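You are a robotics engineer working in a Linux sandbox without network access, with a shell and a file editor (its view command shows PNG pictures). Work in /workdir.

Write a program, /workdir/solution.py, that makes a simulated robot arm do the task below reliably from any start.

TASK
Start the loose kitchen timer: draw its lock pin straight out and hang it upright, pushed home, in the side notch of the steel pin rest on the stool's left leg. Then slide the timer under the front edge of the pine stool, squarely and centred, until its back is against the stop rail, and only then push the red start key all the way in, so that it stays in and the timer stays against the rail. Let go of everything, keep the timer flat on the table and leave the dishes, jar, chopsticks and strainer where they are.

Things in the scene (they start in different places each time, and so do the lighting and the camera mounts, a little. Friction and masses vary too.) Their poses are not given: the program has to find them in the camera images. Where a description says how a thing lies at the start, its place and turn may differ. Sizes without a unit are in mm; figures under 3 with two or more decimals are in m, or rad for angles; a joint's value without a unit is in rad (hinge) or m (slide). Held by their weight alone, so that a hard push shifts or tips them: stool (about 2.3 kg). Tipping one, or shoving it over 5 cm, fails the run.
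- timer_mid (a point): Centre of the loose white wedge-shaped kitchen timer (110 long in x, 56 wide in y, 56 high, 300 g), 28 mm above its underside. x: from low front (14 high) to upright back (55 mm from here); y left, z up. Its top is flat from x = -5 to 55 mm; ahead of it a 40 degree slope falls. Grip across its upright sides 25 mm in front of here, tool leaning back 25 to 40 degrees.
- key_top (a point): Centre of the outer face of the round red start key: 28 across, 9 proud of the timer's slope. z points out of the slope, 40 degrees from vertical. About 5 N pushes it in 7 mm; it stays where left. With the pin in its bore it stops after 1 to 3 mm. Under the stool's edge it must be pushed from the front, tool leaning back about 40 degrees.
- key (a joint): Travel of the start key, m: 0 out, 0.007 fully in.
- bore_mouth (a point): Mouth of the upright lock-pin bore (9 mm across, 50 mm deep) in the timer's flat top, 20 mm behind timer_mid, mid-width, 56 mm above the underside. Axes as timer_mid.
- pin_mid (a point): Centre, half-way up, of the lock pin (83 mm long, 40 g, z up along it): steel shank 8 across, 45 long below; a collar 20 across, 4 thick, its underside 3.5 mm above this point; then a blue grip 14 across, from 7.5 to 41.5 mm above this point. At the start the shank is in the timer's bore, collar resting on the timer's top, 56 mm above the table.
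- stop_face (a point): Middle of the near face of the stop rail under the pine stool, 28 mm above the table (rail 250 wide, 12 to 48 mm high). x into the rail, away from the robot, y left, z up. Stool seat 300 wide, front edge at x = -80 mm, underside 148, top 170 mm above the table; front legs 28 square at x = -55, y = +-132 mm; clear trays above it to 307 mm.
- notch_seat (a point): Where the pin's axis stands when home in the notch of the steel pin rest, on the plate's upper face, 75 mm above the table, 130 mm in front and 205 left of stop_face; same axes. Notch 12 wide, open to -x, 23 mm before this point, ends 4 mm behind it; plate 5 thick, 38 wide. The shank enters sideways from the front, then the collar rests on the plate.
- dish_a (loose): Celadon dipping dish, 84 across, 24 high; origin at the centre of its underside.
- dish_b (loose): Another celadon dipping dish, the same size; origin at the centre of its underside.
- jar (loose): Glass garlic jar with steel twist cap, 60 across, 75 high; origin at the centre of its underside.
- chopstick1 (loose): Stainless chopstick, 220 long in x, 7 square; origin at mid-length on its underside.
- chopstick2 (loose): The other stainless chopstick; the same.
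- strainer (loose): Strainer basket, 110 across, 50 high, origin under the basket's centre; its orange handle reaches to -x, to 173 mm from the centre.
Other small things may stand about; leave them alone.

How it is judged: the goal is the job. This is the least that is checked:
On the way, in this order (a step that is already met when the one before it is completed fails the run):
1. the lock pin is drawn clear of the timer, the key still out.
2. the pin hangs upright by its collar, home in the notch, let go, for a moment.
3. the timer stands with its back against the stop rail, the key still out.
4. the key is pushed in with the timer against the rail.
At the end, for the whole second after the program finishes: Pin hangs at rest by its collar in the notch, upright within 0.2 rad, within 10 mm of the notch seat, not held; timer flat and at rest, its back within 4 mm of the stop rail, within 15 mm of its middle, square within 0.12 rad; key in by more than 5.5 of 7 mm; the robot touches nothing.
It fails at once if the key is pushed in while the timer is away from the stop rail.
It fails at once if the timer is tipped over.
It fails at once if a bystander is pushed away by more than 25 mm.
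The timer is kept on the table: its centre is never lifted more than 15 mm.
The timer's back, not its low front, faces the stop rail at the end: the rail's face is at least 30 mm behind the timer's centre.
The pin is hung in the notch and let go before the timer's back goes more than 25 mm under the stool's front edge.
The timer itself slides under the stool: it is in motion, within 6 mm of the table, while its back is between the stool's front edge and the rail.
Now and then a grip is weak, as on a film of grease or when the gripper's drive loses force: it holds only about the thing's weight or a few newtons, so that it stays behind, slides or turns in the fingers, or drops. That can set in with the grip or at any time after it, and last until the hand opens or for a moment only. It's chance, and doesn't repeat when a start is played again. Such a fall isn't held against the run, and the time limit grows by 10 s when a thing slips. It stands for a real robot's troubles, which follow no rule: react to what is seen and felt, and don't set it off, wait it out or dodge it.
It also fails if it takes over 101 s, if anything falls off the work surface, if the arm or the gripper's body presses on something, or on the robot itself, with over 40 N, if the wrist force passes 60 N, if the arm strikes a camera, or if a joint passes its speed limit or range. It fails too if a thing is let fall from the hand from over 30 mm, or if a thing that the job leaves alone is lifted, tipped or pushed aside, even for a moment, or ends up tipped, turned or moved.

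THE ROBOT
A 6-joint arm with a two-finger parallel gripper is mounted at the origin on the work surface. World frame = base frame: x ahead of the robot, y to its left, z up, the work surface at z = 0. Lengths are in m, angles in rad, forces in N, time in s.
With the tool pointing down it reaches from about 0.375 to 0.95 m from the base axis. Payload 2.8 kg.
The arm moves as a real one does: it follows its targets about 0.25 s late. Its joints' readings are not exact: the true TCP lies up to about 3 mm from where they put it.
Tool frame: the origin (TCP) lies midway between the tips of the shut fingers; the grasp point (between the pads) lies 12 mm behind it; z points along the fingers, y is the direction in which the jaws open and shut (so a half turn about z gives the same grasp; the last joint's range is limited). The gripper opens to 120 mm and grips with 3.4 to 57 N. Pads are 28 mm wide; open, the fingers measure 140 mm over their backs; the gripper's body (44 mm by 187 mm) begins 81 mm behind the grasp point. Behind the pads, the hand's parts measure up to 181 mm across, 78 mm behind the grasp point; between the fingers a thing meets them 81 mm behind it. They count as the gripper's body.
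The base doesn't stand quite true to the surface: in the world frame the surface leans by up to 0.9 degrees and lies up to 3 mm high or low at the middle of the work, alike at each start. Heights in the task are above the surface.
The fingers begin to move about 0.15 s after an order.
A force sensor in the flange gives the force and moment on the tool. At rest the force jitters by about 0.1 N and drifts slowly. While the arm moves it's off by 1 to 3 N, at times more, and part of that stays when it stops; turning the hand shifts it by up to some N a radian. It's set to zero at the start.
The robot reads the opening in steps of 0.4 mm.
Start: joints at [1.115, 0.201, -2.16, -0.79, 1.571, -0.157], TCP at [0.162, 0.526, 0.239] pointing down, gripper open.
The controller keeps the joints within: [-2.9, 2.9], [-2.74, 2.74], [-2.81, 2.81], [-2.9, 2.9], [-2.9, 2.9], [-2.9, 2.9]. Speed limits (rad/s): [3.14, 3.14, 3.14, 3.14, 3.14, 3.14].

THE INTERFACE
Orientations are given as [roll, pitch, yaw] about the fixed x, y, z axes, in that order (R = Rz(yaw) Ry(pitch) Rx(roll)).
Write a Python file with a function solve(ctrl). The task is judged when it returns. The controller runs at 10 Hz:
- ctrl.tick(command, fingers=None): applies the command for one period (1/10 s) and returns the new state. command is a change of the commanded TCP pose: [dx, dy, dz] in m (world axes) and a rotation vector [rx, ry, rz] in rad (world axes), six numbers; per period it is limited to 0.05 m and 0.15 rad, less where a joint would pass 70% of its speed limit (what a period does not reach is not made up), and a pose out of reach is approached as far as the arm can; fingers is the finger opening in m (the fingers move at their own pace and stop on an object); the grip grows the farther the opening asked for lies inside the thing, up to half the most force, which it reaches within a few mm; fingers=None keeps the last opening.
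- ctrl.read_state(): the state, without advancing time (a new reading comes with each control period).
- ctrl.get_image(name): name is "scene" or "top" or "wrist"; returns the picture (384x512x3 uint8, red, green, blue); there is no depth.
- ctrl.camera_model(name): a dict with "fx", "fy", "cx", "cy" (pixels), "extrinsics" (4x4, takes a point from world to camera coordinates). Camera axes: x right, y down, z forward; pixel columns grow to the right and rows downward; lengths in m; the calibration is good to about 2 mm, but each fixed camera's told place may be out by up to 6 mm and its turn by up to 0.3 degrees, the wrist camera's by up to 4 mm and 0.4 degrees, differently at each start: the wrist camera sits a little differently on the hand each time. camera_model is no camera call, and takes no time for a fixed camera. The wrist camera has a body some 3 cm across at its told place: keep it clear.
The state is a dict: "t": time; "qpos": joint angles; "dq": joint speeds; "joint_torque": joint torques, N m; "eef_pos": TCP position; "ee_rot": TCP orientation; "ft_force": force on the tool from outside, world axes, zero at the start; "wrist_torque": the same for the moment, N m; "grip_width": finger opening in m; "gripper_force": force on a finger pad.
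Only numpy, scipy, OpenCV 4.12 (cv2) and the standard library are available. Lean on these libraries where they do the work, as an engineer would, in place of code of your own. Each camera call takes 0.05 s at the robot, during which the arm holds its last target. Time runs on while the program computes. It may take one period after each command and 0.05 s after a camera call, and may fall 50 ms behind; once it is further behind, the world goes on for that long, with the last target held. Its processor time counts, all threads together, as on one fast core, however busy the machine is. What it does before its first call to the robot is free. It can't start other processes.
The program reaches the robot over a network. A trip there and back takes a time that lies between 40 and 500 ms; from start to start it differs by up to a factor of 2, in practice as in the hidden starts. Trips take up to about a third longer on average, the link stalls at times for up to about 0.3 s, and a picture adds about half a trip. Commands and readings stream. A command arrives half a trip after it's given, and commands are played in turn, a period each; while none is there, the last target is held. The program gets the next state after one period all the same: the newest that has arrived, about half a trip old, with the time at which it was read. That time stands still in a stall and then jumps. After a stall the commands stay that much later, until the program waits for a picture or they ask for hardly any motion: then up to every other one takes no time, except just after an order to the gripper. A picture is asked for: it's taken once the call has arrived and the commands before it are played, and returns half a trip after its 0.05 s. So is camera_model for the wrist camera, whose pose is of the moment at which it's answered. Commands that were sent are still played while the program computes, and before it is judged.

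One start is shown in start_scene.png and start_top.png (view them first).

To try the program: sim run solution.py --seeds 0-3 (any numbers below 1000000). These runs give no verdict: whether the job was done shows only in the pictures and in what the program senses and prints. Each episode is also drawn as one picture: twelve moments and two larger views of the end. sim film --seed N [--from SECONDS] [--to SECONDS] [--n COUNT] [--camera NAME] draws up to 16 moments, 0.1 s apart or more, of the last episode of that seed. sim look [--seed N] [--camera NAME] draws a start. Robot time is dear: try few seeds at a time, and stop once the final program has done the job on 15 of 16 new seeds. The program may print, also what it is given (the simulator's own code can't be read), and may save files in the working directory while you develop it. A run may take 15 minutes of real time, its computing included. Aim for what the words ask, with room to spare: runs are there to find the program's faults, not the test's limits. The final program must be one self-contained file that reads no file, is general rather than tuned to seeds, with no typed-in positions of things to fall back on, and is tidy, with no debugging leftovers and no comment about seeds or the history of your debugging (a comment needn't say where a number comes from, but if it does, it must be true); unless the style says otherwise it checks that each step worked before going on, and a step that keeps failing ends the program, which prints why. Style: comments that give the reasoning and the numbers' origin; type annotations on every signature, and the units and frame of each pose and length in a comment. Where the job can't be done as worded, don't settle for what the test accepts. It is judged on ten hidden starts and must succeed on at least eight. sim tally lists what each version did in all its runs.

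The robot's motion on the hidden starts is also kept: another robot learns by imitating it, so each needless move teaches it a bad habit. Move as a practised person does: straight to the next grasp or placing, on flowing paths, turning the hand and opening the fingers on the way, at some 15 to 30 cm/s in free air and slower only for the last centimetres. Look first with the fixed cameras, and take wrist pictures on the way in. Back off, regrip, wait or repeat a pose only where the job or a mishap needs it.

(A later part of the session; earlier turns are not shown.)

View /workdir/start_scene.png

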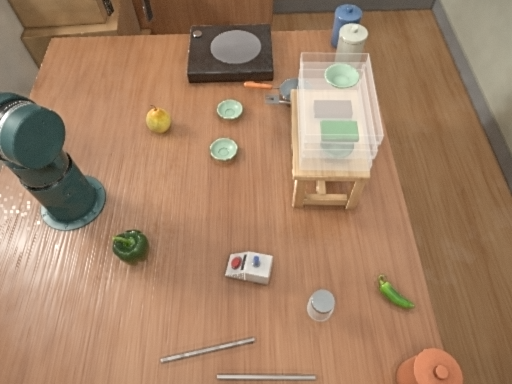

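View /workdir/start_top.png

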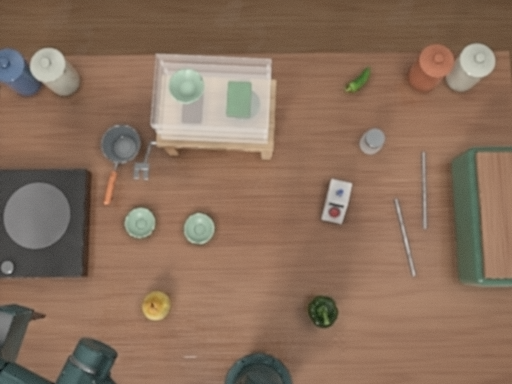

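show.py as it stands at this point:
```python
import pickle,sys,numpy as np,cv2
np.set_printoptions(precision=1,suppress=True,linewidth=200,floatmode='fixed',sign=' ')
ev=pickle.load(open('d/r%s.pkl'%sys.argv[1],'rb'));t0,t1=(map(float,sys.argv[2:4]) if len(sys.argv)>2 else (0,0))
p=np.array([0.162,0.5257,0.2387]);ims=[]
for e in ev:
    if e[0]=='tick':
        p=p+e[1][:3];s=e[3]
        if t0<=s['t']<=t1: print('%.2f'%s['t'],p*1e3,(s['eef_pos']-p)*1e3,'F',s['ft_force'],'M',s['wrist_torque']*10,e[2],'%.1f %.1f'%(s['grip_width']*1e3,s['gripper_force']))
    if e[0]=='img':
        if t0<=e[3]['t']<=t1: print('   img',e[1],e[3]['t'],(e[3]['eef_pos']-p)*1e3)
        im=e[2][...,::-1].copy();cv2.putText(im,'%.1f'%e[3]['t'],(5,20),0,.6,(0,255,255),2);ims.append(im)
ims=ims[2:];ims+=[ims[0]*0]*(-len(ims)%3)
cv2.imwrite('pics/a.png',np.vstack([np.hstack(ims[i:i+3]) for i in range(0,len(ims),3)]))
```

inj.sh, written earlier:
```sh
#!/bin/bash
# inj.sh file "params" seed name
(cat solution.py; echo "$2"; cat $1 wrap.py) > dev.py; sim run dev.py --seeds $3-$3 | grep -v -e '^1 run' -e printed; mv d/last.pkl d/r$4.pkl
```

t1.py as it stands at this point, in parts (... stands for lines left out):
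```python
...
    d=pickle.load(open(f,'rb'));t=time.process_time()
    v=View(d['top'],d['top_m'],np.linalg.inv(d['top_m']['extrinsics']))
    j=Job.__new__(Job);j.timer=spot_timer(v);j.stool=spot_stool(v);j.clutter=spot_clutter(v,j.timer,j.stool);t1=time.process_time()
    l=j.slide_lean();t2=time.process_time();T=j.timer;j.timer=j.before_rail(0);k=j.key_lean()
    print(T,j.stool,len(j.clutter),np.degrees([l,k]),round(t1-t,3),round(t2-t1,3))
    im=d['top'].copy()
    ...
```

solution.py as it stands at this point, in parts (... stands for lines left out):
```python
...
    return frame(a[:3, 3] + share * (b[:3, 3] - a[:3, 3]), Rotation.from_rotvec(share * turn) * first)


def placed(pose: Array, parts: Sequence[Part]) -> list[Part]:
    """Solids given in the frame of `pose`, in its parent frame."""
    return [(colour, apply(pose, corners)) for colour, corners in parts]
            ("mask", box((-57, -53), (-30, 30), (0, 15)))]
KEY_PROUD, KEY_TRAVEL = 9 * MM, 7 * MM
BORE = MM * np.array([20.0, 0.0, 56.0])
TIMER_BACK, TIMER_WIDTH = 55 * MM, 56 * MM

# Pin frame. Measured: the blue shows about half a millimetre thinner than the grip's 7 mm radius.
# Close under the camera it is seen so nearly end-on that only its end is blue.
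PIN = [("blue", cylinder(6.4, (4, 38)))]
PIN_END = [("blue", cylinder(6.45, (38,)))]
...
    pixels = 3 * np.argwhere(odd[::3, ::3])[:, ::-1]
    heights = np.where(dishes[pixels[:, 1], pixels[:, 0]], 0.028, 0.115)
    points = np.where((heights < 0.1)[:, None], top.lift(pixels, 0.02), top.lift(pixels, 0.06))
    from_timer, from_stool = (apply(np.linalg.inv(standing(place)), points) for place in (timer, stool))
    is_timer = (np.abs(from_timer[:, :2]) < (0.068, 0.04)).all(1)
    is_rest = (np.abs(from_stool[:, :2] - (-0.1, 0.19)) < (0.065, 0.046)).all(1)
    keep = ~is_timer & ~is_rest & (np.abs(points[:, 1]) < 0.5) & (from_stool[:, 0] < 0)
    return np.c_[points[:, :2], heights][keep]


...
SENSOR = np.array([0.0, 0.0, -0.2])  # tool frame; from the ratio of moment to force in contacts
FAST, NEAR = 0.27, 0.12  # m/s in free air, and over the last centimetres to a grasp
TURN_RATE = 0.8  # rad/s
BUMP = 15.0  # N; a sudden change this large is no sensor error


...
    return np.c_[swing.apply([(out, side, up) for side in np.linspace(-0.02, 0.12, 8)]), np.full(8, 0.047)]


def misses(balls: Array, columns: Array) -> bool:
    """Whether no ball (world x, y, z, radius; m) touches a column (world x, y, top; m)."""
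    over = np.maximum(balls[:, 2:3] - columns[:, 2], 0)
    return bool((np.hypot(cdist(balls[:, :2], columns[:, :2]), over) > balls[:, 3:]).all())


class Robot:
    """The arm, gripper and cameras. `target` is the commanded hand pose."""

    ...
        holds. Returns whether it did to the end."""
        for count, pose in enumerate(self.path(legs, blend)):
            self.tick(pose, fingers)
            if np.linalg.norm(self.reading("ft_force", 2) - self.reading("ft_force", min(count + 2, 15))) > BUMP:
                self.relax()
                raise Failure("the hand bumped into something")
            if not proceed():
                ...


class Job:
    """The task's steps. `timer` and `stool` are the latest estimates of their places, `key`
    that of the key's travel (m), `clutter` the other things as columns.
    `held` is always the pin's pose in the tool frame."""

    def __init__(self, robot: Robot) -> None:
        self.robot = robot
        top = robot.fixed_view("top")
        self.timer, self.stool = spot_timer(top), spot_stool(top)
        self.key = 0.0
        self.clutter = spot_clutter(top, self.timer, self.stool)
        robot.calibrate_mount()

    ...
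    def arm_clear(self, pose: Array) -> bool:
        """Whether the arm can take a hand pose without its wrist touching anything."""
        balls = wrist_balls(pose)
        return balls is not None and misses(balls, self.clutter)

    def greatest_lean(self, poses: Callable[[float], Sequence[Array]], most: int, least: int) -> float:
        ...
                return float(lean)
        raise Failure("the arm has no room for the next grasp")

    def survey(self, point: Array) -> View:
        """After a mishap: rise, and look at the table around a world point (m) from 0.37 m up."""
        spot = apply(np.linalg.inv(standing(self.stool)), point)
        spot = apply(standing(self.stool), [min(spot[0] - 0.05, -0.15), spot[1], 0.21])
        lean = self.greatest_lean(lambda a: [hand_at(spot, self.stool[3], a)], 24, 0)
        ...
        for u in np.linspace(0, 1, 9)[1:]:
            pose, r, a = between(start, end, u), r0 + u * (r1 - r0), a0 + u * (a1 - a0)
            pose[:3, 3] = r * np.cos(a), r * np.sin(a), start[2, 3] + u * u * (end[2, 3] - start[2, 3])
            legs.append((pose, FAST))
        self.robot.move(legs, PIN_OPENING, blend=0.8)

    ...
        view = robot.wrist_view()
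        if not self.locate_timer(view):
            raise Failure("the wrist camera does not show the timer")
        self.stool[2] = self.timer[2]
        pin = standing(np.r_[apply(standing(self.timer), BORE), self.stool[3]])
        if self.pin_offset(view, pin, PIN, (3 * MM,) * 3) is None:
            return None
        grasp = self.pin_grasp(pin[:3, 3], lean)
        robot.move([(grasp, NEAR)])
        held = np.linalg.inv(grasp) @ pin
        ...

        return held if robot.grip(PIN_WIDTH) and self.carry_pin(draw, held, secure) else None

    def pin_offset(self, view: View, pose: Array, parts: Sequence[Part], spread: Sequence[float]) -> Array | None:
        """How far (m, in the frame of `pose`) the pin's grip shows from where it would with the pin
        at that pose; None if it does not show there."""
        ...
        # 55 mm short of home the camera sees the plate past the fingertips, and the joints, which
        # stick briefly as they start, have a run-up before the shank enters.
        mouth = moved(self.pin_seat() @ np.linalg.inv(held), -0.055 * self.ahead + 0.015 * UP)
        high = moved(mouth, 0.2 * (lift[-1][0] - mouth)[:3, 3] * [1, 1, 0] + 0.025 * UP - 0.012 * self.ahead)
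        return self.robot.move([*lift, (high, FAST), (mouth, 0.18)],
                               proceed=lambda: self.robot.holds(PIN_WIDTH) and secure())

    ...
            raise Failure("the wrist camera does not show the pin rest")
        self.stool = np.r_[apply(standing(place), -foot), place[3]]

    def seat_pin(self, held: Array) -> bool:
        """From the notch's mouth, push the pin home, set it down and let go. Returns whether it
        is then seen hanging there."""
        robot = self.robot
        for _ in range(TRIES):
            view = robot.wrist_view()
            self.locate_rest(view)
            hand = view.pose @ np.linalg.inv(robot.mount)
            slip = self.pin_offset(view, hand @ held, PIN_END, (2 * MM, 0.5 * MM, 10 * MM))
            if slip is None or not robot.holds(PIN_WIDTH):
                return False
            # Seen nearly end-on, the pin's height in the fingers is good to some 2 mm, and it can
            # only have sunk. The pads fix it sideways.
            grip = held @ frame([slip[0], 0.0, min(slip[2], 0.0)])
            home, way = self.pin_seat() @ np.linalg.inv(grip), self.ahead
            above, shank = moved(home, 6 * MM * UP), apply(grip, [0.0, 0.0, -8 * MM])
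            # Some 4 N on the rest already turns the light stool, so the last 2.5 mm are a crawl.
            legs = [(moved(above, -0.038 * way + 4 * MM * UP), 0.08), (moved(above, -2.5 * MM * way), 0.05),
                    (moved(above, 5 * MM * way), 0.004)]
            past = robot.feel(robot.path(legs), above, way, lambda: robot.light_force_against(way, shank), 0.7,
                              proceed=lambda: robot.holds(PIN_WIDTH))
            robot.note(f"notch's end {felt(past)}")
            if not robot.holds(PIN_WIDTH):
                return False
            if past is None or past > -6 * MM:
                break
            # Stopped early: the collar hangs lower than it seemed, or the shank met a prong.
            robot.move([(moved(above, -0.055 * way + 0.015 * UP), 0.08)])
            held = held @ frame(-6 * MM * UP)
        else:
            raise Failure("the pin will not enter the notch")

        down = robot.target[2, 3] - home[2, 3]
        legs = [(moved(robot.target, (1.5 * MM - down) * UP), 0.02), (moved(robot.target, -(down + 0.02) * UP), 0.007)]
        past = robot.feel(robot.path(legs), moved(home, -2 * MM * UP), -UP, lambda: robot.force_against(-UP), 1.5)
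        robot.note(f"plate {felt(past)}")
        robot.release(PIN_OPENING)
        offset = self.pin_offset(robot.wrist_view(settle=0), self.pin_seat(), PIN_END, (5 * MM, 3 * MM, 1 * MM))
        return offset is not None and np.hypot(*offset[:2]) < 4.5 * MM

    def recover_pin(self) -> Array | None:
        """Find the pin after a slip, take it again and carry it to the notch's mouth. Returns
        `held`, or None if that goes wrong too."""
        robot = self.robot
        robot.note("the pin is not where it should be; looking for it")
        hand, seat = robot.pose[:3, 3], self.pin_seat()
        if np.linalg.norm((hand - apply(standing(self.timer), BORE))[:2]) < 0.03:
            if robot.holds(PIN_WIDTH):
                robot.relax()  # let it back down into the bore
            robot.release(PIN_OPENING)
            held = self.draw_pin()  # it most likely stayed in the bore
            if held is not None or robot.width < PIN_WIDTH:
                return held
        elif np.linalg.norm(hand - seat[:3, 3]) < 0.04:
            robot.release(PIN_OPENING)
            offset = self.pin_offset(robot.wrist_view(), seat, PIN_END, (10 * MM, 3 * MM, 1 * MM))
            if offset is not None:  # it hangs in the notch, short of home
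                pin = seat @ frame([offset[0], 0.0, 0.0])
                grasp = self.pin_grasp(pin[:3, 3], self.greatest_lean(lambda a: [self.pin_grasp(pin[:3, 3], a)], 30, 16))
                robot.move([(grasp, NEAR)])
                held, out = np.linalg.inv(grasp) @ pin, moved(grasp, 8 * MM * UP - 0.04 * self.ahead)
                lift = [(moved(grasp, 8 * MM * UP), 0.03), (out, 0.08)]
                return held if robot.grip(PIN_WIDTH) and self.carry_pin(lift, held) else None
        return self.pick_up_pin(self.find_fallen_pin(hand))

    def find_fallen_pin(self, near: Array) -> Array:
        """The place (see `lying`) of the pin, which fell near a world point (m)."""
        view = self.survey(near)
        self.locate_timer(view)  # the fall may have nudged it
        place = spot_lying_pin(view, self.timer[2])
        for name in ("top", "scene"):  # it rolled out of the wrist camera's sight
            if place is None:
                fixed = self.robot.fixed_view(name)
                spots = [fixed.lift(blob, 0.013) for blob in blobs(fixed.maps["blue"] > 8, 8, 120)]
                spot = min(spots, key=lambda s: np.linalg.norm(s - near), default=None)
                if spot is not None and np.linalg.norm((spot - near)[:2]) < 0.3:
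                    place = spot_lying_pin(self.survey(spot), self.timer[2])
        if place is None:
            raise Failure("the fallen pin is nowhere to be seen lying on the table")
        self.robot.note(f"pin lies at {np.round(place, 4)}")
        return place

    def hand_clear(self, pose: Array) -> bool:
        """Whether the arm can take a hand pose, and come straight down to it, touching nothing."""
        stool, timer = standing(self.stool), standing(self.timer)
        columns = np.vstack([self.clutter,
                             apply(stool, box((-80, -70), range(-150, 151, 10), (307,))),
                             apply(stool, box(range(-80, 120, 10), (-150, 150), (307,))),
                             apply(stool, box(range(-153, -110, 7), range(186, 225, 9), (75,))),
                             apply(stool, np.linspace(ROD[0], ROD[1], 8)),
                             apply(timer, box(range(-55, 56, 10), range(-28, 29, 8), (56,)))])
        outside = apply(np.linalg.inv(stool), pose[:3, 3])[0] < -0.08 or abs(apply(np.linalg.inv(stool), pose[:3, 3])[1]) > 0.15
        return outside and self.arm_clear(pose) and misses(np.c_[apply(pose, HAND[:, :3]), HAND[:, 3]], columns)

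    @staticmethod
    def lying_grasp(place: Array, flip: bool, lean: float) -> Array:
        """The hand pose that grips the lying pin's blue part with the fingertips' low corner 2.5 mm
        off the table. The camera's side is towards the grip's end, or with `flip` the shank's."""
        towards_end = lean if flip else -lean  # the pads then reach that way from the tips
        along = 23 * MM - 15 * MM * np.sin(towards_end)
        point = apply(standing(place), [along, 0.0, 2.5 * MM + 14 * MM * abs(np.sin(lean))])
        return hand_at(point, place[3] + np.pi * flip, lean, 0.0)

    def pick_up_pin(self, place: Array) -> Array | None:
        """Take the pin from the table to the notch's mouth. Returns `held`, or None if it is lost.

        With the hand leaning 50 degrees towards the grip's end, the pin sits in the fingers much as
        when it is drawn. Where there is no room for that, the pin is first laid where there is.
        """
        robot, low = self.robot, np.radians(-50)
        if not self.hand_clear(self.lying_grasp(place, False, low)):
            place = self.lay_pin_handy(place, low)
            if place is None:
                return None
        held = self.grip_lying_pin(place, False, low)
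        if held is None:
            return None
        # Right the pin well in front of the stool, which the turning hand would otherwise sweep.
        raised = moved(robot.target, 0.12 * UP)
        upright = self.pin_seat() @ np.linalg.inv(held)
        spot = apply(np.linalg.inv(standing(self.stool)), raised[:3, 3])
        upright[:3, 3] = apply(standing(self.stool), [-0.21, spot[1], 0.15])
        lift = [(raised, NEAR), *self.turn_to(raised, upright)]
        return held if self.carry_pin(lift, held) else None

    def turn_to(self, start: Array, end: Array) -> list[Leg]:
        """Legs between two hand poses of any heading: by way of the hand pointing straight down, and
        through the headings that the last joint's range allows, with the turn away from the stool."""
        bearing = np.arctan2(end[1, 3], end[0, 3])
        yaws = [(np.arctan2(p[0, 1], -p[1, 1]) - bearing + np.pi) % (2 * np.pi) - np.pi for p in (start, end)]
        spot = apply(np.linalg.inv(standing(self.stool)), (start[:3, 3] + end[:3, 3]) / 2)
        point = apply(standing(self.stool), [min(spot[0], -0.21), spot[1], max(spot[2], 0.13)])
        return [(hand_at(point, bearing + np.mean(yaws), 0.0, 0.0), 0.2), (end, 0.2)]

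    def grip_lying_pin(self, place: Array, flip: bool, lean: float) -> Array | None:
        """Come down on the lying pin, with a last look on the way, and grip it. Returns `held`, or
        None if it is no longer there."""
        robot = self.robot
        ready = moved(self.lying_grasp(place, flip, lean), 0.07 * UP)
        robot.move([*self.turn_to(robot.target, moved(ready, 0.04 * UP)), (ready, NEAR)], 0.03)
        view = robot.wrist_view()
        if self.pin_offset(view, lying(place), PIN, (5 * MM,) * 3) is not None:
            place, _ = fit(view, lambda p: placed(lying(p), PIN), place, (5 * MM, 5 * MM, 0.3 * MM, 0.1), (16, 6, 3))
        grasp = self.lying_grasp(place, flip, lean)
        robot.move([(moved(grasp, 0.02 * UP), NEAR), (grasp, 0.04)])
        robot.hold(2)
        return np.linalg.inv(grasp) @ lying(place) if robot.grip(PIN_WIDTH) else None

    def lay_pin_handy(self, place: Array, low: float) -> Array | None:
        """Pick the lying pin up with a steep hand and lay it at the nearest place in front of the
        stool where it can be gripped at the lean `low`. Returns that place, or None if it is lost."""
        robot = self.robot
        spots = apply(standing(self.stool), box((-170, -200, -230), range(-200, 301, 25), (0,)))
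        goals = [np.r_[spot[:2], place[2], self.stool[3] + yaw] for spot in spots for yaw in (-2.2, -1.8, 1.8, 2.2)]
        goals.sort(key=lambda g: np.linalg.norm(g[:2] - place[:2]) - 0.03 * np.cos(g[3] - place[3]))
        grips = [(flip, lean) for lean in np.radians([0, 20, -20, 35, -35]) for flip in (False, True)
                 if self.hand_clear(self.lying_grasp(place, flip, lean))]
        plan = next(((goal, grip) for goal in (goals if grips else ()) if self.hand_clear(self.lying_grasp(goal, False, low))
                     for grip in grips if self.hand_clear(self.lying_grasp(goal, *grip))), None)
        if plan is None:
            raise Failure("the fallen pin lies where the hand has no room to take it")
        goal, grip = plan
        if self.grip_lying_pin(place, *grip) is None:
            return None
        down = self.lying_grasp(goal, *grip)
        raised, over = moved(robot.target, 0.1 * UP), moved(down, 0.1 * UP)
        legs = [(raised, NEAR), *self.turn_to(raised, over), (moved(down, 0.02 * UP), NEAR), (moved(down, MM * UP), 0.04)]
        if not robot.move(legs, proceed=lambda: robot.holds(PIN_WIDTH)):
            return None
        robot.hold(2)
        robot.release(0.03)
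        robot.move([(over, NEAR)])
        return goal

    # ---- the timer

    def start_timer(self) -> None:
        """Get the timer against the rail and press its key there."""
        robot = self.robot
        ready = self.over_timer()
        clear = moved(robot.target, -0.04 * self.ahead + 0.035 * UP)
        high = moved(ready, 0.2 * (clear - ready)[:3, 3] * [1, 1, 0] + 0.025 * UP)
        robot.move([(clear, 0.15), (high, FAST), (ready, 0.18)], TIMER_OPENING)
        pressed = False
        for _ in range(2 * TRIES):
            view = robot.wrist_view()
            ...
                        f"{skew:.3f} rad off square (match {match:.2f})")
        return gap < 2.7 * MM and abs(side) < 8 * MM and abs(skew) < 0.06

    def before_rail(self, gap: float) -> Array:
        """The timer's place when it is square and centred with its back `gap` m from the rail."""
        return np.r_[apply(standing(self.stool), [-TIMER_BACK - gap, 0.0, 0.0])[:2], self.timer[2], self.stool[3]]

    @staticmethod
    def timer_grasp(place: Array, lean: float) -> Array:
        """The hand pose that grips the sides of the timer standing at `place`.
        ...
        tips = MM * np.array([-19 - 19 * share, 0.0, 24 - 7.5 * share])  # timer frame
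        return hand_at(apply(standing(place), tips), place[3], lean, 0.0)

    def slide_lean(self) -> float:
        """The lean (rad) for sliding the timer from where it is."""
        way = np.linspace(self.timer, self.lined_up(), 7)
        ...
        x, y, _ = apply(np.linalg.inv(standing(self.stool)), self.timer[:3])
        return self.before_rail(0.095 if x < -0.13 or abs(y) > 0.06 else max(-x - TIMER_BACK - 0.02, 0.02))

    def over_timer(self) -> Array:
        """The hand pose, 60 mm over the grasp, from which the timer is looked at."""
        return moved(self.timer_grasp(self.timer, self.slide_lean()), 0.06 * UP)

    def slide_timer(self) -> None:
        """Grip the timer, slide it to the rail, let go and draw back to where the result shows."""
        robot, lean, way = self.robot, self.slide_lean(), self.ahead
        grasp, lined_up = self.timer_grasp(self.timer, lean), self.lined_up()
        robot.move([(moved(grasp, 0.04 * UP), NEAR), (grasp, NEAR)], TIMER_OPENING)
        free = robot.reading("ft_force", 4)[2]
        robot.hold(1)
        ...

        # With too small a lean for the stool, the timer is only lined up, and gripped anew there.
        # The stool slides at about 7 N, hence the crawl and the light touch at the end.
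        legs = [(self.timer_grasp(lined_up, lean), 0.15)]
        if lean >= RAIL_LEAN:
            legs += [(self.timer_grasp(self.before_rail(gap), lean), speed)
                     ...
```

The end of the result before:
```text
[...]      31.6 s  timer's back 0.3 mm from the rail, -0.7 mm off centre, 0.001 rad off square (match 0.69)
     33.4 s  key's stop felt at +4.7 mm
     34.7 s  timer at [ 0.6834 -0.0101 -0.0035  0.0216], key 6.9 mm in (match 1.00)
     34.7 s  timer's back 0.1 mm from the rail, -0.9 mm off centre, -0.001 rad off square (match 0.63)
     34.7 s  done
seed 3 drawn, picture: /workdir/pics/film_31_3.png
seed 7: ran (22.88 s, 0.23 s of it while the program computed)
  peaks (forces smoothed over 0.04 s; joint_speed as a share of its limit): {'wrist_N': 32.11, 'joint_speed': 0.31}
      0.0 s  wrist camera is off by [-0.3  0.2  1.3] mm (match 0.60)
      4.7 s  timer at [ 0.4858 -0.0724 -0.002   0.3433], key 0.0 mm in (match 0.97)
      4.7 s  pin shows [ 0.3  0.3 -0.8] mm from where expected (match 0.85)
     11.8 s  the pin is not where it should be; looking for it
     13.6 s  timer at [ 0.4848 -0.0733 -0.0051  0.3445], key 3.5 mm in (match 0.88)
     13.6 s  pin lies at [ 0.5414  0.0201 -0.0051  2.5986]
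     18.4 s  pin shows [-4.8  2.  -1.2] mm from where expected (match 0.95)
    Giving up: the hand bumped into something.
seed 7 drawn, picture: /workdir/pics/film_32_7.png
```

```bash
cd /workdir; python3 show.py a2 18.3 24 | cut -c1-130
```

View /workdir/pics/film_32_7.png

```text
   img wrist 18.35 [ 0.0 -0.1  0.8]
18.46 [ 521.7   31.6   67.0] [ 0.0 -0.0  0.5] F [-2.7  0.8  0.3] M [ 0.1  0.6 -0.3] None 30.0 0.0
18.56 [ 521.8   31.5   65.1] [-0.0  0.1  2.2] F [-2.6  1.0  0.5] M [ 0.1  0.6 -0.2] None 30.0 0.0
18.65 [ 522.0   31.2   59.1] [-0.3  0.4  8.0] F [-2.5  1.2  0.4] M [ 0.1  0.7 -0.2] None 30.0 0.0
18.76 [ 522.4   30.6   49.0] [-0.6  1.0 17.5] F [-2.5  0.9  0.7] M [ 0.1  0.6 -0.2] None 30.0 0.0
18.84 [ 522.8   29.9   37.3] [-1.1  1.7 27.7] F [-1.9  1.2  1.1] M [ 0.2  0.5 -0.1] None 30.0 0.0
18.96 [ 523.2   29.3   26.2] [-2.4  2.4 32.7] F [-2.4  0.9  0.8] M [ 0.0  0.5 -0.2] None 30.0 0.0
19.06 [ 523.4   28.9   17.7] [-4.4  3.0 32.3] F [-2.5  1.1  0.6] M [ 0.2  0.9 -0.1] None 30.0 0.0
19.16 [ 523.5   28.7   12.1] [-3.7  3.0 28.2] F [-1.9  0.6  0.7] M [ 0.1  0.4 -0.2] None 30.0 0.0
19.25 [ 523.5   28.7    7.9] [-3.5  3.1 23.2] F [-2.5  0.8  0.7] M [ 0.2  0.6 -0.2] None 30.0 0.0
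19.36 [ 523.5   28.7    3.9] [-2.9  3.0 17.8] F [-2.5  1.4  0.3] M [ 0.2  0.7 -0.2] None 30.0 0.0
19.46 [ 523.5   28.7    0.4] [-1.7  2.4 15.2] F [-2.6  1.0  0.1] M [ 0.2  0.6 -0.2] None 30.0 0.0
19.56 [523.5  28.7  -1.9] [-0.8  1.4 12.5] F [-2.6  1.5  0.7] M [ 0.2  0.6 -0.2] None 30.0 0.0
19.65 [523.5  28.7  -2.7] [-0.4  0.8  9.4] F [-2.8  1.4  0.4] M [ 0.3  0.7 -0.3] None 30.0 0.0
19.74 [523.5  28.7  -2.8] [-0.3  0.4  6.0] F [-2.1  1.2  0.2] M [ 0.1  0.6 -0.1] None 30.0 0.0
19.85 [523.5  28.7  -2.8] [-0.2  0.1  3.0] F [-2.2  1.2  0.3] M [ 0.2  0.6 -0.2] None 30.0 0.0
19.96 [523.5  28.7  -2.8] [-0.1  0.0  1.8] F [-9.6  2.3 11.4] M [ 1.2 17.9 -1.5] None 30.0 5.6
20.06 [523.5  28.7  -2.8] [-0.1  0.0  1.8] F [-13.3   3.1  19.6] M [ 1.6 27.0 -2.2] 0.007 30.0 9.5
20.15 [523.5  28.7  -2.8] [-0.1  0.0  1.8] F [-15.6   4.1  23.5] M [ 2.5 32.7 -2.7] 0.007 30.0 11.4
20.26 [523.5  28.7  -2.8] [-0.9 -1.3  1.6] F [-22.6   1.0  31.8] M [-4.7 49.1 -3.7] 0.007 26.8 16.2
20.36 [523.5  28.7  -2.8] [ 1.2 -2.9  1.7] F [-6.0 -2.9 10.3] M [-9.2  8.6  0.1] 0.007 13.4 30.6
20.44 [523.5  28.7  -2.8] [ 1.2 -2.9  1.7] F [-8.3 -2.7 13.7] M [-8.4 14.1 -0.0] 0.007 13.4 31.9
20.56 [523.5  28.7  -2.7] [ 1.2 -2.9  1.6] F [-8.2 -2.6 14.0] M [-8.5 14.1 -0.1] None 13.4 32.0
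20.66 [523.5  28.7  -0.8] [ 1.2 -2.9 -0.3] F [-8.2 -2.6 13.8] M [-8.6 14.0 -0.1] None 13.4 32.0
20.75 [ 523.5   28.7    5.2] [ 1.2 -2.9 -6.3] F [-8.0 -2.5 14.1] M [-8.7 14.1 -0.0] None 13.4 32.0
20.86 [ 523.5   28.7   15.3] [  1.2  -2.9 -16.4] F [-7.9 -2.6 13.9] M [-8.6 14.0 -0.1] None 13.4 32.0
20.95 [ 523.5   28.7   27.2] [  1.2  -2.9 -28.2] F [-6.0 -2.9  9.6] M [-9.0  9.3  0.1] None 13.4 30.2
21.06 [ 523.5   28.7   39.2] [  1.3  -1.1 -37.4] F [-3.0  1.4 -1.4] M [ 0.9  1.4 -0.2] None 13.4 28.5
21.15 [ 523.5   28.7   51.2] [  2.8  -1.3 -41.0] F [-1.9  1.1 -0.4] M [ 0.8  0.4 -0.1] None 13.4 28.5
21.24 [ 524.5   28.2   37.4] [  1.0  -0.8 -17.8] F [-2.3  0.9 -0.7] M [-0.0  1.0 -0.2] None 13.4 28.5
21.36 [ 525.4   27.6   23.6] [ 0.5 -0.2  9.3] F [-2.7  1.1 -0.4] M [ 0.0  0.9 -0.1] None 13.4 28.5
21.46 [ 526.3   27.1    9.9] [  1.0   0.5  30.8] F [-2.4  1.3  1.3] M [ 0.5  0.5 -0.3] None 13.4 28.5
```

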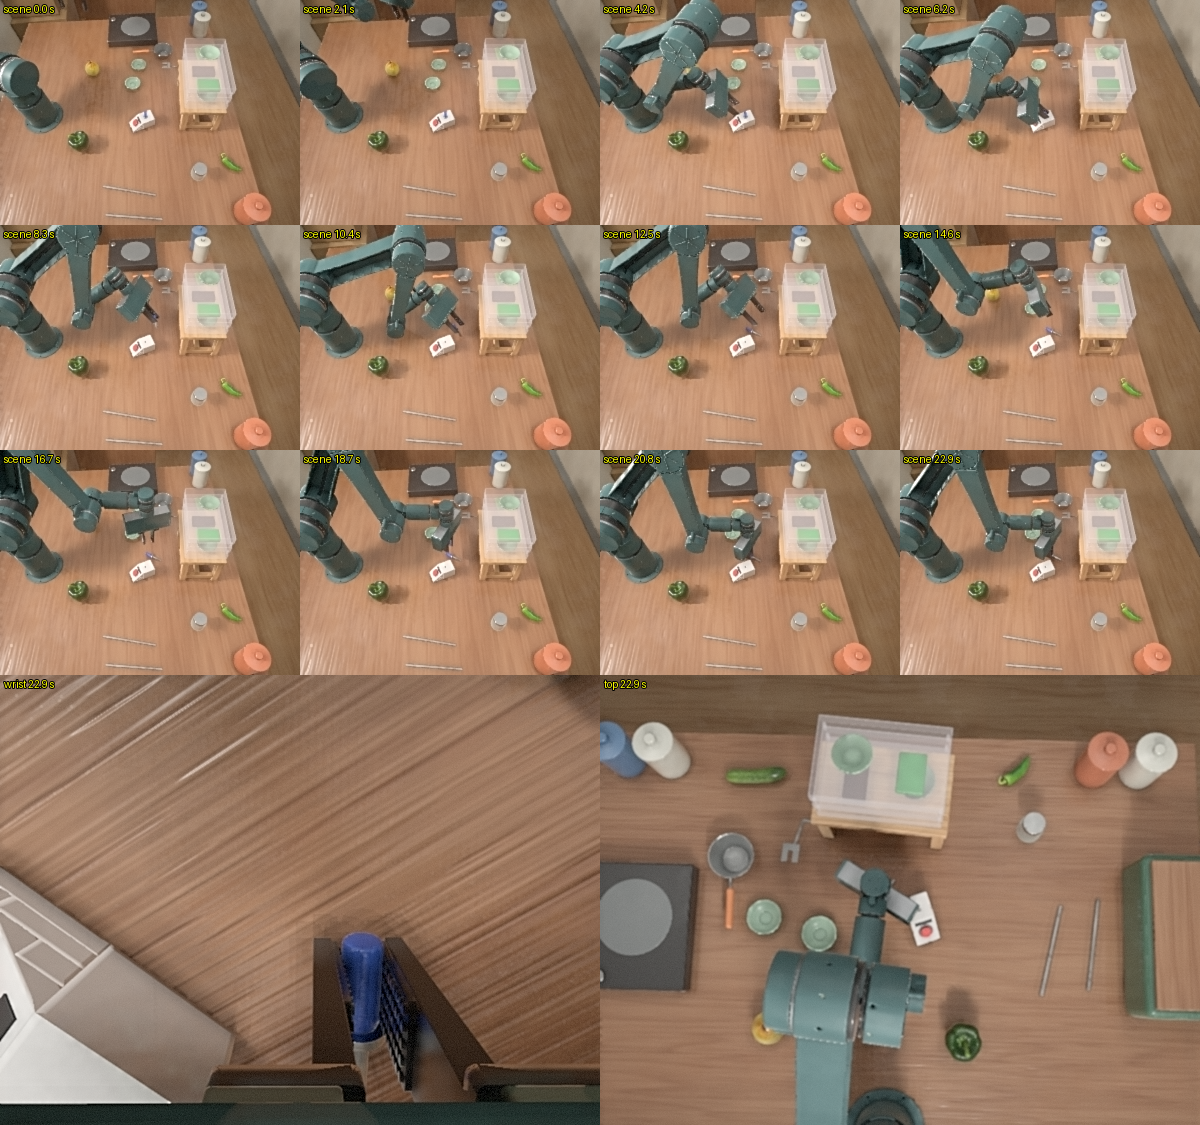

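```bash
cd /workdir; python3 - <<'E'
s=open('solution.py').read()
def rep(a,b,n=1):
    global s
    assert s.count(a)==n,(a,s.count(a)); s=s.replace(a,b)
def cut(a,b,new):
    global s
    i=s.index(a);j=s.index(b,i);s=s[:i]+new+s[j:]

cut('def misses(balls','class Robot','''def clearance(balls: Array, columns: Array) -> float:
    """The least gap (m) between balls (world x, y, z, radius; m) and columns (world x, y, top; m)."""
    over = np.maximum(balls[:, 2:3] - columns[:, 2], 0)
    return float((np.hypot(cdist(balls[:, :2], columns[:, :2]), over) - balls[:, 3:]).min(initial=np.inf))


''')
rep('misses(balls, self.clutter)','clearance(balls, self.clutter) > 0')
rep('''    keep = ~is_timer & ~is_rest & (np.abs(points[:, 1]) < 0.5) & (from_stool[:, 0] < 0)
''','''    is_stool = (from_stool[:, 0] > -0.09) & (np.abs(from_stool[:, 1]) < 0.18)
    keep = ~(is_timer | is_rest | is_stool) & (np.abs(points[:, 1]) < 0.5) & (from_stool[:, 0] < 0)
''')
rep('''def placed(pose''','''def relative(place: Array, points: Array) -> Array:
    """World points (m) in the frame of the thing standing at `place`."""
    return apply(np.linalg.inv(standing(place)), points)


def placed(pose''')
rep('(apply(np.linalg.inv(standing(place)), points) for place in (timer, stool))','relative(timer, points), relative(stool, points)')
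rep('''            if np.linalg.norm(self.reading("ft_force", 2) - self.reading("ft_force", min(count + 2, 15))) > BUMP:
''','''            now, lately = self.reading("ft_force", 2), self.reading("ft_force", min(count + 2, 15))
            if np.linalg.norm(now - lately) > BUMP and np.linalg.norm(now) > np.linalg.norm(lately):
''')
rep('a sudden change this large','a sudden rise this large')
rep('''        self.key = 0.0
''','''        self.key = self.table = 0.0
''')
cut('''    """The task's steps.''','    def __init__(self, robot','''    """The task's steps.

    `timer` and `stool` are the latest estimates of their places and `key` of the key's travel (m).
    `table` is the table's world z (m) near the timer, and `clutter` the other things, as columns.
    `held`, passed between the steps, is the pin's pose in the tool frame.
    """

''')
rep('''    def survey(self''','''    def off_stool(self, pose: Array) -> Array:
        """A hand pose on the way past the stool, drawn back if need be to keep the TCP 35 mm in front
        of the seat. The timer can start so far in that a straight way would graze the seat's corner."""
        return moved(pose, -max(relative(self.stool, pose[:3, 3])[0] + 0.115, 0.0) * self.ahead)

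    def survey(self''')
rep('spot = apply(np.linalg.inv(standing(self.stool)), point)','spot = relative(self.stool, point)')
rep('legs.append((pose, FAST))','legs.append((self.off_stool(pose) if u < 1 else pose, FAST))')
rep('self.stool[2] = self.timer[2]\n','self.table = self.stool[2] = self.timer[2]\n')
rep('''        pin = standing(np.r_[apply(standing(self.timer), BORE), self.stool[3]])
        if self.pin_offset(view, pin, PIN, (3 * MM,) * 3) is None:
            return None
''','''        pin = self.pin_in_bore(view)
        if pin is None:
            return None
''')
rep('''    def pin_offset(self''','''    def pin_in_bore(self, view: View) -> Array | None:
        """The pin's pose, if a wrist picture shows it standing in the timer."""
        pin = standing(np.r_[apply(standing(self.timer), BORE), self.stool[3]])
        return None if self.pin_offset(view, pin, PIN, (3 * MM,) * 3) is None else pin

    def pin_offset(self''')
rep('''        high = moved(mouth, 0.2 * (lift[-1][0] - mouth)[:3, 3] * [1, 1, 0] + 0.025 * UP - 0.012 * self.ahead)
        return self.robot.move([*lift, (high, FAST), (mouth, 0.18)],''','''        clear = self.off_stool(lift[-1][0])
        high = moved(mouth, 0.2 * (clear - mouth)[:3, 3] * [1, 1, 0] + 0.025 * UP - 0.012 * self.ahead)
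        return self.robot.move([*lift, (clear, 0.2), (high, FAST), (mouth, 0.18)],''')
cut('    def seat_pin(self','    # ---- the timer','''    def seat_pin(self, held: Array) -> bool:
        """From the notch's mouth, push the pin home, set it down and let go. Returns whether it
        is then seen hanging there."""
        robot = self.robot
        home = self.enter_notch(held)
        if home is not None:
            down = robot.target[2, 3] - home[2, 3]
            legs = [(moved(robot.target, (1.5 * MM - down) * UP), 0.02),
                    (moved(robot.target, -(down + 0.02) * UP), 0.007)]
            past = robot.feel(robot.path(legs), home, -UP, lambda: robot.force_against(-UP), 1.5)
            robot.note(f"plate {felt(past)}")
        robot.release(PIN_OPENING)
        offset = self.pin_offset(robot.wrist_view(settle=0), self.pin_seat(), PIN_END, (5 * MM, 3 * MM, 1 * MM))
        return offset is not None and np.hypot(*offset[:2]) < 4.5 * MM

    def enter_notch(self, held: Array) -> Array | None:
        """Slide the shank to the notch's end with the collar just over the plate. Returns the hand
        pose at which the collar would rest on the plate, or None if the pin is lost."""
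        robot = self.robot
        for blocked in range(TRIES):
            view = robot.wrist_view()
            if not robot.holds(PIN_WIDTH):
                return None
            self.locate_rest(view)
            # Seen nearly end-on, the pin's height in the fingers is good to some 2 mm, and it can
            # only have sunk; out of sight, it has sunk far. The pads fix it sideways.
            hand = view.pose @ np.linalg.inv(robot.mount)
            slip = self.pin_offset(view, hand @ held, PIN_END, (2 * MM, 0.5 * MM, 10 * MM))
            shift, sunk = (0.0, 15 * MM) if slip is None else (slip[0], max(-slip[2], 0.0))
            pin = held @ frame([shift, 0.0, -sunk - blocked * 6 * MM])
            home, way = self.pin_seat() @ np.linalg.inv(pin), self.ahead
            above, shank = moved(home, 6 * MM * UP), apply(pin, [0.0, 0.0, -8 * MM])
            # Some 4 N on the rest already turns the light stool, so the last 2 mm are a crawl.
            legs = [(moved(above, -0.038 * way + 4 * MM * UP), 0.08), (moved(above, -2 * MM * way), 0.05),
                    (moved(above, 4 * MM * way), 0.004)]
            past = robot.feel(robot.path(legs), above, way, lambda: robot.light_force_against(way, shank), 0.7,
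                              proceed=lambda: robot.holds(PIN_WIDTH))
            robot.note(f"notch's end {felt(past)}")
            if not robot.holds(PIN_WIDTH):
                return None
            if past is None or past > -6 * MM:  # in a weak grip the pin yields without being felt
                return home
            # Stopped early: the collar hangs lower than it seemed, or the shank met a prong.
            robot.move([(moved(above, -0.055 * way + 0.012 * UP), 0.08)])
        raise Failure("the pin will not enter the notch")

    # ---- the pin, after a slip

    def recover_pin(self) -> Array | None:
        """Find the pin, take it again and carry it to the notch's mouth. Returns `held`, or None
        if that goes wrong too."""
        robot = self.robot
        robot.note("the pin slipped; looking for it")
        hand = robot.pose[:3, 3]
        if np.linalg.norm((hand - apply(standing(self.timer), BORE))[:2]) < 0.03 and hand[2] > BORE[2]:
            if robot.holds(PIN_WIDTH):
                robot.relax()  # let it back down into the bore
            robot.release(PIN_OPENING)
            held = self.draw_pin()
            if held is not None or robot.width < PIN_OPENING / 2:  # it was there, so the fingers shut
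                return held
        elif np.linalg.norm(hand - self.pin_seat()[:3, 3]) < 0.04:
            offset = self.pin_offset(robot.wrist_view(), self.pin_seat(), PIN_END, (10 * MM, 3 * MM, 1 * MM))
            if offset is not None:
                return self.unhook_pin(self.pin_seat() @ frame([offset[0], 0.0, 0.0]))
        view = self.survey(hand)
        if self.locate_timer(view) and self.pin_in_bore(view) is not None:
            return self.draw_pin()
        return self.pick_up_pin(self.find_fallen_pin(view, hand))

    def unhook_pin(self, pin: Array) -> Array | None:
        """Take the pin that hangs short of home, at the pose `pin`, back to the notch's mouth.
        Returns `held`, or None if it is lost."""
        robot = self.robot
        grasp = self.pin_grasp(pin[:3, 3], self.greatest_lean(lambda a: [self.pin_grasp(pin[:3, 3], a)], 30, 16))
        robot.move([(grasp, NEAR)])
        held, raised = np.linalg.inv(grasp) @ pin, moved(grasp, 8 * MM * UP)
        lift = [(raised, 0.03), (moved(raised, -0.04 * self.ahead), 0.08)]
        return held if robot.grip(PIN_WIDTH) and self.carry_pin(lift, held) else None

    def find_fallen_pin(self, view: View, near: Array) -> Array:
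        """The place (see `lying`) of the pin, which fell near a world point (m) that `view` surveys."""
        place = spot_lying_pin(view, self.table)
        for name in ("top", "scene"):  # it rolled out of the wrist camera's sight
            if place is None:
                fixed = self.robot.fixed_view(name)
                spots = [fixed.lift(blob, 0.013) for blob in blobs(fixed.maps["blue"] > 8, 8, 120)]
                spot = min(spots, key=lambda s: np.linalg.norm(s - near), default=None)
                if spot is not None and np.linalg.norm((spot - near)[:2]) < 0.3:
                    place = spot_lying_pin(self.survey(spot), self.table)
        if place is None:
            raise Failure("the fallen pin is nowhere to be seen lying on the table")
        self.robot.note(f"pin lies at {np.round(place, 4)}")
        return place

    def hand_clear(self, pose: Array) -> bool:
        """Whether the arm can take a hand pose, and come straight down to it, touching nothing."""
        x, y, _ = relative(self.stool, pose[:3, 3])
        if (x > -0.08 and abs(y) < 0.15) or not self.arm_clear(pose):
            return False
        stool = np.vstack([box((-80,), range(-150, 151, 10), (307,)), box(range(-80, 120, 10), (-150, 150), (307,)),
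                           box(range(-153, -110, 7), range(186, 225, 9), (75,)), np.linspace(ROD[0], ROD[1], 8)])
        timer = box(range(-55, 56, 10), range(-28, 29, 8), (56,))
        columns = np.vstack([self.clutter, apply(standing(self.stool), stool), apply(standing(self.timer), timer)])
        return clearance(np.c_[apply(pose, HAND[:, :3]), HAND[:, 3]], columns) > 0

    @staticmethod
    def lying_grasp(place: Array, flip: bool, lean: float) -> Array:
        """The hand pose that grips the lying pin's blue part with the fingertips' low corner 3 mm
        off the table. The camera's side is towards the grip's end, or with `flip` the shank's."""
        towards_end = lean if flip else -lean  # the pads then reach that way from the tips
        along = 23 * MM - 15 * MM * np.sin(towards_end)
        point = apply(standing(place), [along, 0.0, 3 * MM + 14 * MM * abs(np.sin(lean))])
        return hand_at(point, place[3] + np.pi * flip, lean, 0.0)

    def pick_up_pin(self, place: Array) -> Array | None:
        """Take the pin from the table to the notch's mouth. Returns `held`, or None if it is lost.
        Where there is no room for the hand at LOW_LEAN, the pin is first laid where there is."""
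        if not self.hand_clear(self.lying_grasp(place, False, LOW_LEAN)):
            place = self.lay_pin_handy(place)
        held = None if place is None else self.grip_lying_pin(place, False, LOW_LEAN)
        if held is None:
            return None
        raised = moved(self.robot.target, 0.12 * UP)
        upright = self.pin_seat() @ np.linalg.inv(held)
        upright[:3, 3] = apply(standing(self.stool), [-0.21, relative(self.stool, raised[:3, 3])[1], 0.15])
        return held if self.carry_pin([(raised, NEAR), *self.turn_to(raised, upright)], held) else None

    def turn_to(self, start: Array, end: Array) -> list[Leg]:
        """Legs between two hand poses of any heading. The hand turns pointing down, the way round
        that the last joint allows, and far enough from the stool for its 94 mm half width."""
        bearing = np.arctan2(end[1, 3], end[0, 3])
        yaws = [(np.arctan2(p[0, 1], -p[1, 1]) - bearing + np.pi) % (2 * np.pi) - np.pi for p in (start, end)]
        x, y, z = relative(self.stool, (start[:3, 3] + end[:3, 3]) / 2)
        point = apply(standing(self.stool), [min(x, -0.21), y, max(z, 0.13)])
        return [(hand_at(point, bearing + np.mean(yaws), 0.0, 0.0), 0.2), (end, 0.2)]

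    def lower_to_table(self, pose: Array) -> None:
        """Come down to a hand pose just over the table, stopping short if anything is felt."""
        robot = self.robot
        legs = [(moved(pose, 0.015 * UP), NEAR), (pose, 0.02)]
        robot.feel(robot.path(legs), pose, -UP, lambda: robot.force_against(-UP), 3.0)

    def grip_lying_pin(self, place: Array, flip: bool, lean: float) -> Array | None:
        """Come down on the lying pin, with a last look on the way, and grip it. Returns `held`, or
        None if it is no longer there."""
        robot = self.robot
        ready = moved(self.lying_grasp(place, flip, lean), 0.07 * UP)
        robot.move([*self.turn_to(robot.target, moved(ready, 0.04 * UP)), (ready, NEAR)], LYING_OPENING)
        place, match = fit(robot.wrist_view(), lambda p: placed(lying(p), PIN), place,
                           (5 * MM, 5 * MM, 0.3 * MM, 0.1), (20, 8, 3))
        if match < 0.4:
            return None
        self.lower_to_table(self.lying_grasp(place, flip, lean))
        return np.linalg.inv(robot.target) @ lying(place) if robot.grip(PIN_WIDTH) else None

    def lay_pin_handy(self, place: Array) -> Array | None:
        """Pick the lying pin up with a steep hand and lay it at the nearest place in front of the
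        stool where it can be gripped at LOW_LEAN. Returns that place, or None if it is lost."""
        robot = self.robot
        grips = [(flip, lean) for lean in np.radians([0, 20, -20, 35, -35]) for flip in (False, True)
                 if self.hand_clear(self.lying_grasp(place, flip, lean))]
        if not grips:
            raise Failure("the fallen pin lies where the hand has no room to take it")
        spots = apply(standing(self.stool), box((-170, -200, -230), range(-200, 301, 25), (0,)))
        goals = [np.r_[spot[:2], place[2], self.stool[3] + yaw] for spot in spots for yaw in (-2.2, -1.8, 1.8, 2.2)]
        goals.sort(key=lambda g: np.linalg.norm(g[:2] - place[:2]) - 0.03 * np.cos(g[3] - place[3]))
        plan = next(((goal, grip) for goal in goals if self.hand_clear(self.lying_grasp(goal, False, LOW_LEAN))
                     for grip in grips if self.hand_clear(self.lying_grasp(goal, *grip))), None)
        if plan is None:
            raise Failure("there is no room on the table to set the fallen pin upright")
        goal, grip = plan
        if self.grip_lying_pin(place, *grip) is None:
            return None
        down = self.lying_grasp(goal, *grip)
        raised, over = moved(robot.target, 0.1 * UP), moved(down, 0.1 * UP)
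        if not robot.move([(raised, NEAR), *self.turn_to(raised, over)], proceed=lambda: robot.holds(PIN_WIDTH)):
            return None
        self.lower_to_table(down)
        robot.release(LYING_OPENING)
        robot.move([(over, NEAR)])
        return goal

''')
rep('''ROUGH = (''','''LYING_OPENING = 0.03  # m; narrow, since a fallen pin may lie close to something
LOW_LEAN = np.radians(-50)  # gripped so, a lying pin sits in the fingers much as a drawn one does
ROUGH = (''')
rep('''        high = moved(ready, 0.2 * (clear - ready)[:3, 3] * [1, 1, 0] + 0.025 * UP)
''','''        high = self.off_stool(moved(ready, 0.2 * (clear - ready)[:3, 3] * [1, 1, 0] + 0.025 * UP))
''')
cut('    def before_rail','    @staticmethod\n    def timer_grasp','''    def before_rail(self, gap: float, side: float = 0.0) -> Array:
        """The timer's place when it is square, its back `gap` m from the rail, `side` m left of centre."""
        return np.r_[apply(standing(self.stool), [-TIMER_BACK - gap, side, 0.0])[:2], self.timer[2], self.stool[3]]

''')
cut('    def slide_lean','    def over_timer','''    def plan_slide(self) -> tuple[list[Array], float]:
        """The places through which the timer is lined up with the rail, and the lean (rad) for that.

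        By choice it is lined up in one stroke, 15 mm before the seat's edge. If that would pass a
        stool's leg or a dish by less than 10 mm, the way bends round the leg or lines up farther in.
        """
        x, y, _ = relative(self.stool, self.timer[:3])
        posts = apply(standing(self.stool), box(range(-69, -40, 7), (-146, -132, -118, 118, 132, 146), (148,)))
        columns = np.vstack([self.clutter[np.linalg.norm(self.clutter[:, :2] - self.timer[:2], axis=1) < 0.4], posts])
        bends = [self.before_rail(gap, np.sign(y) * side) for gap, side in ((0.1, 0.2), (0.09, 0.06)) if side < abs(y)]
        gaps = (np.clip(-x - TIMER_BACK - 0.01, 0.02, 0.095), 0.095, 0.06, 0.03)
        routes = [[*bend, self.before_rail(gap)] for gap in gaps
                  for count in range(len(bends) + 1) for bend in itertools.combinations(bends, count)]

        def stations(route: Sequence[Array]) -> Array:
            """Places along a route, from where the timer is."""
            return np.vstack([np.linspace(a, b, 12) for a, b in zip([self.timer, *route], route)])

        def room(route: Sequence[Array]) -> float:
            """The least gap (m) around the timer and the fingers along a route, up to 10 mm."""
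            points = np.vstack([apply(standing(place), FOOTPRINT) for place in stations(route)])
            return min(round(clearance(np.c_[points, np.zeros(len(points))], columns), 3), 0.01)

        route = next((r for r in routes if room(r) == 0.01), None) or max(routes, key=room)
        return route, self.greatest_lean(lambda a: [self.timer_grasp(p, a) for p in stations(route)[::2]], 30, 10)

''')
rep('self.timer_grasp(self.timer, self.slide_lean())','self.timer_grasp(self.timer, self.plan_slide()[1])')
rep('''        robot, lean, way = self.robot, self.slide_lean(), self.ahead
        grasp, lined_up = self.timer_grasp(self.timer, lean), self.lined_up()
''','''        robot, way = self.robot, self.ahead
        route, lean = self.plan_slide()
        grasp = self.timer_grasp(self.timer, lean)
''')
rep('legs = [(self.timer_grasp(lined_up, lean), 0.15)]','legs = [(self.timer_grasp(place, lean), 0.15) for place in route]')
rep('''TIMER_BACK, TIMER_WIDTH = 55 * MM, 56 * MM
''','''TIMER_BACK, TIMER_WIDTH = 55 * MM, 56 * MM
FOOTPRINT = np.vstack([box((-55, 55), (-28, -14, 0, 14, 28), (0,)), box((0, 18, 36), (-28, 28), (0,)),
                       box((-55, -35, -15), (-39, 39), (0,))])  # its rim on the table, with the fingers on it
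''')
open('solution.py','w').write(s)
E
sed -i 's/l=j.slide_lean()/route,l=j.plan_slide();print([relative(j.stool,p[:3])[:2] for p in [j.timer]+route])/' t1.py; python3 t1.py; awk 'length>120{print FILENAME": "FNR": "length}' solution.py
cat > inj_short.py <<'E'

_enter=Job.enter_notch;_n=[0]
def _e(self,held):
    _n[0]+=1;home=_enter(self,held)
    if _n[0]==1: self.robot.move([(moved(self.robot.target,-.012*self.ahead),.05)])
    return home
Job.enter_notch=_e
E
./inj.sh inj_pin.py "SX,SY,YAW,TILT=-.17,-.03,-.5,-.25" 7 a2; ./inj.sh inj_short.py "" 13 a3
```

```text
[array([-0.178, -0.059]), array([-0.15,  0.  ])]
[ 0.532 -0.027  0.     0.121] [ 0.716  0.003  0.    -0.157] 997 [30. 38.] 0.119 0.011
[array([-0.124, -0.302]), array([-0.145, -0.06 ]), array([-0.114,  0.   ])]
[ 0.574 -0.205  0.     0.33 ] [0.698 0.097 0.    0.   ] 942 [24. 38.] 0.1 0.011
[array([-0.137, -0.017]), array([-0.127, -0.   ])]
[ 0.588 -0.08   0.    -0.195] [ 0.726 -0.077  0.    -0.105] 1095 [28. 38.] 0.103 0.004
[array([-0.202, -0.15 ]), array([-0.15, -0.  ])]
[ 0.546 -0.172  0.    -0.186] [ 0.741 -0.012  0.     0.052] 1164 [22. 38.] 0.111 0.005
[array([-0.211, -0.164]), array([-0.15,  0.  ])]
[ 0.528 -0.179 -0.    -0.251] [ 0.756 -0.037  0.    -0.105] 1038 [22. 38.] 0.106 0.005
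[array([-0.26 , -0.123]), array([-0.15,  0.  ])]
[ 0.473 -0.119  0.    -0.37 ] [ 0.739 -0.01   0.    -0.052] 1092 [30. 38.] 0.11 0.004
[array([-0.149, -0.081]), array([-0.139,  0.   ])]
[ 0.596 -0.112  0.    -0.218] [ 0.749 -0.04   0.    -0.052] 994 [30. 38.] 0.107 0.004
[array([-0.255, -0.111]), array([-0.15,  0.  ])]
[ 0.484 -0.075  0.     0.344] [ 0.745  0.022  0.    -0.052] 1046 [30. 38.] 0.118 0.004
[array([-0.272, -0.112]), array([-0.15,  0.  ])]
[ 0.492 -0.09   0.     0.058] [0.751 0.05  0.    0.105] 1139 [30. 38.] 0.112 0.004
[array([-0.201, -0.021]), array([-0.15,  0.  ])]
[ 0.533 -0.02   0.     0.469] [0.731 0.022 0.    0.105] 961 [30. 38.] 0.091 0.004
[array([-0.198, -0.084]), array([-0.15, -0.  ])]
[ 0.55  -0.153 -0.     0.45 ] [ 0.756 -0.089  0.    -0.105] 1164 [26. 38.] 0.101 0.005
[array([-0.251, -0.157]), array([-0.15,  0.  ])]
[ 0.458 -0.071  0.    -0.432] [ 0.73   0.045  0.    -0.157] 1061 [26. 38.] 0.114 0.005
solution.py: 988: 121
seed 7: ran (56.53 s, 0.26 s of it while the program computed)
  peaks (forces smoothed over 0.04 s; joint_speed as a share of its limit): {'wrist_N': 11.82, 'joint_speed': 0.33}
      0.0 s  wrist camera is off by [-0.3  0.2  1.4] mm (match 0.61)
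      4.7 s  timer at [ 0.4858 -0.0725 -0.0021  0.3432], key 0.0 mm in (match 0.97)
      4.7 s  pin shows [ 0.3  0.3 -0.9] mm from where expected (match 0.88)
     11.8 s  the pin slipped; looking for it
     13.6 s  timer at [ 0.4846 -0.0812 -0.0011  0.3424], key 3.5 mm in (match 0.72)
     13.6 s  pin shows [0. 0. 0.] mm from where expected (match 0.00)
     13.6 s  pin lies at [ 5.3590e-01  2.2700e-02 -2.1000e-03  2.6204e+00]
     38.0 s  notch at [ 0.6306  0.2386 -0.0032 -0.0842] (match 1.00)
     38.0 s  pin shows [-1.1  0.7 -0.1] mm from where expected (match 1.00)
     40.1 s  notch's end felt at -1.0 mm
     41.5 s  plate felt at +2.1 mm
     42.3 s  pin shows [-1.1 -0.2 -0.2] mm from where expected (match 1.00)
     45.0 s  timer at [ 0.4848 -0.072  -0.0026  0.343 ], key 0.0 mm in (match 0.98)
     50.0 s  slid at a lean of 30 degrees; rail felt at -1.4 mm
     51.8 s  timer at [ 0.6899  0.0283 -0.0038 -0.0837], key -0.1 mm in (match 0.96)
     51.8 s  timer's back -0.2 mm from the rail, -0.5 mm off centre, 0.001 rad off square (match 0.66)
     53.8 s  key's stop felt at +5.3 mm
     55.1 s  timer at [ 0.6921  0.0281 -0.0044 -0.0853], key 6.6 mm in (match 0.97)
     55.1 s  timer's back -0.7 mm from the rail, -0.6 mm off centre, -0.000 rad off square (match 0.61)
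     55.1 s  done
seed 7 drawn, picture: /workdir/pics/film_33_7.png
seed 13: ran (18.68 s, 0.17 s of it while the program computed)
  peaks (forces smoothed over 0.04 s; joint_speed as a share of its limit): {'wrist_N': 9.25, 'joint_speed': 0.38}
      0.0 s  wrist camera is off by [ 0.3 -3.3  1.9] mm (match 0.73)
      4.2 s  timer at [ 0.4686  0.0253 -0.001  -0.2291], key 0.5 mm in (match 0.98)
      4.2 s  pin shows [ 0.3  0.  -1.2] mm from where expected (match 0.75)
      8.9 s  notch at [ 0.6524  0.3003 -0.0017 -0.0778] (match 0.88)
      8.9 s  pin shows [ 0.5  0.3 -1.1] mm from where expected (match 0.45)
     11.0 s  notch's end felt at -0.4 mm
     13.4 s  plate felt at +3.7 mm
     14.3 s  pin shows [ 3.1 -3.9  0.1] mm from where expected (match 0.25)
     14.3 s  the pin slipped; looking for it
     14.7 s  pin shows [ 3.  -4.1  0.1] mm from where expected (match 0.25)
     17.3 s  pin lies at [ 0.6379  0.2998 -0.001  -0.9776]
    Giving up: the fallen pin lies where the hand has no room to take it.
seed 13 drawn, picture: /workdir/pics/film_34_13.png
```

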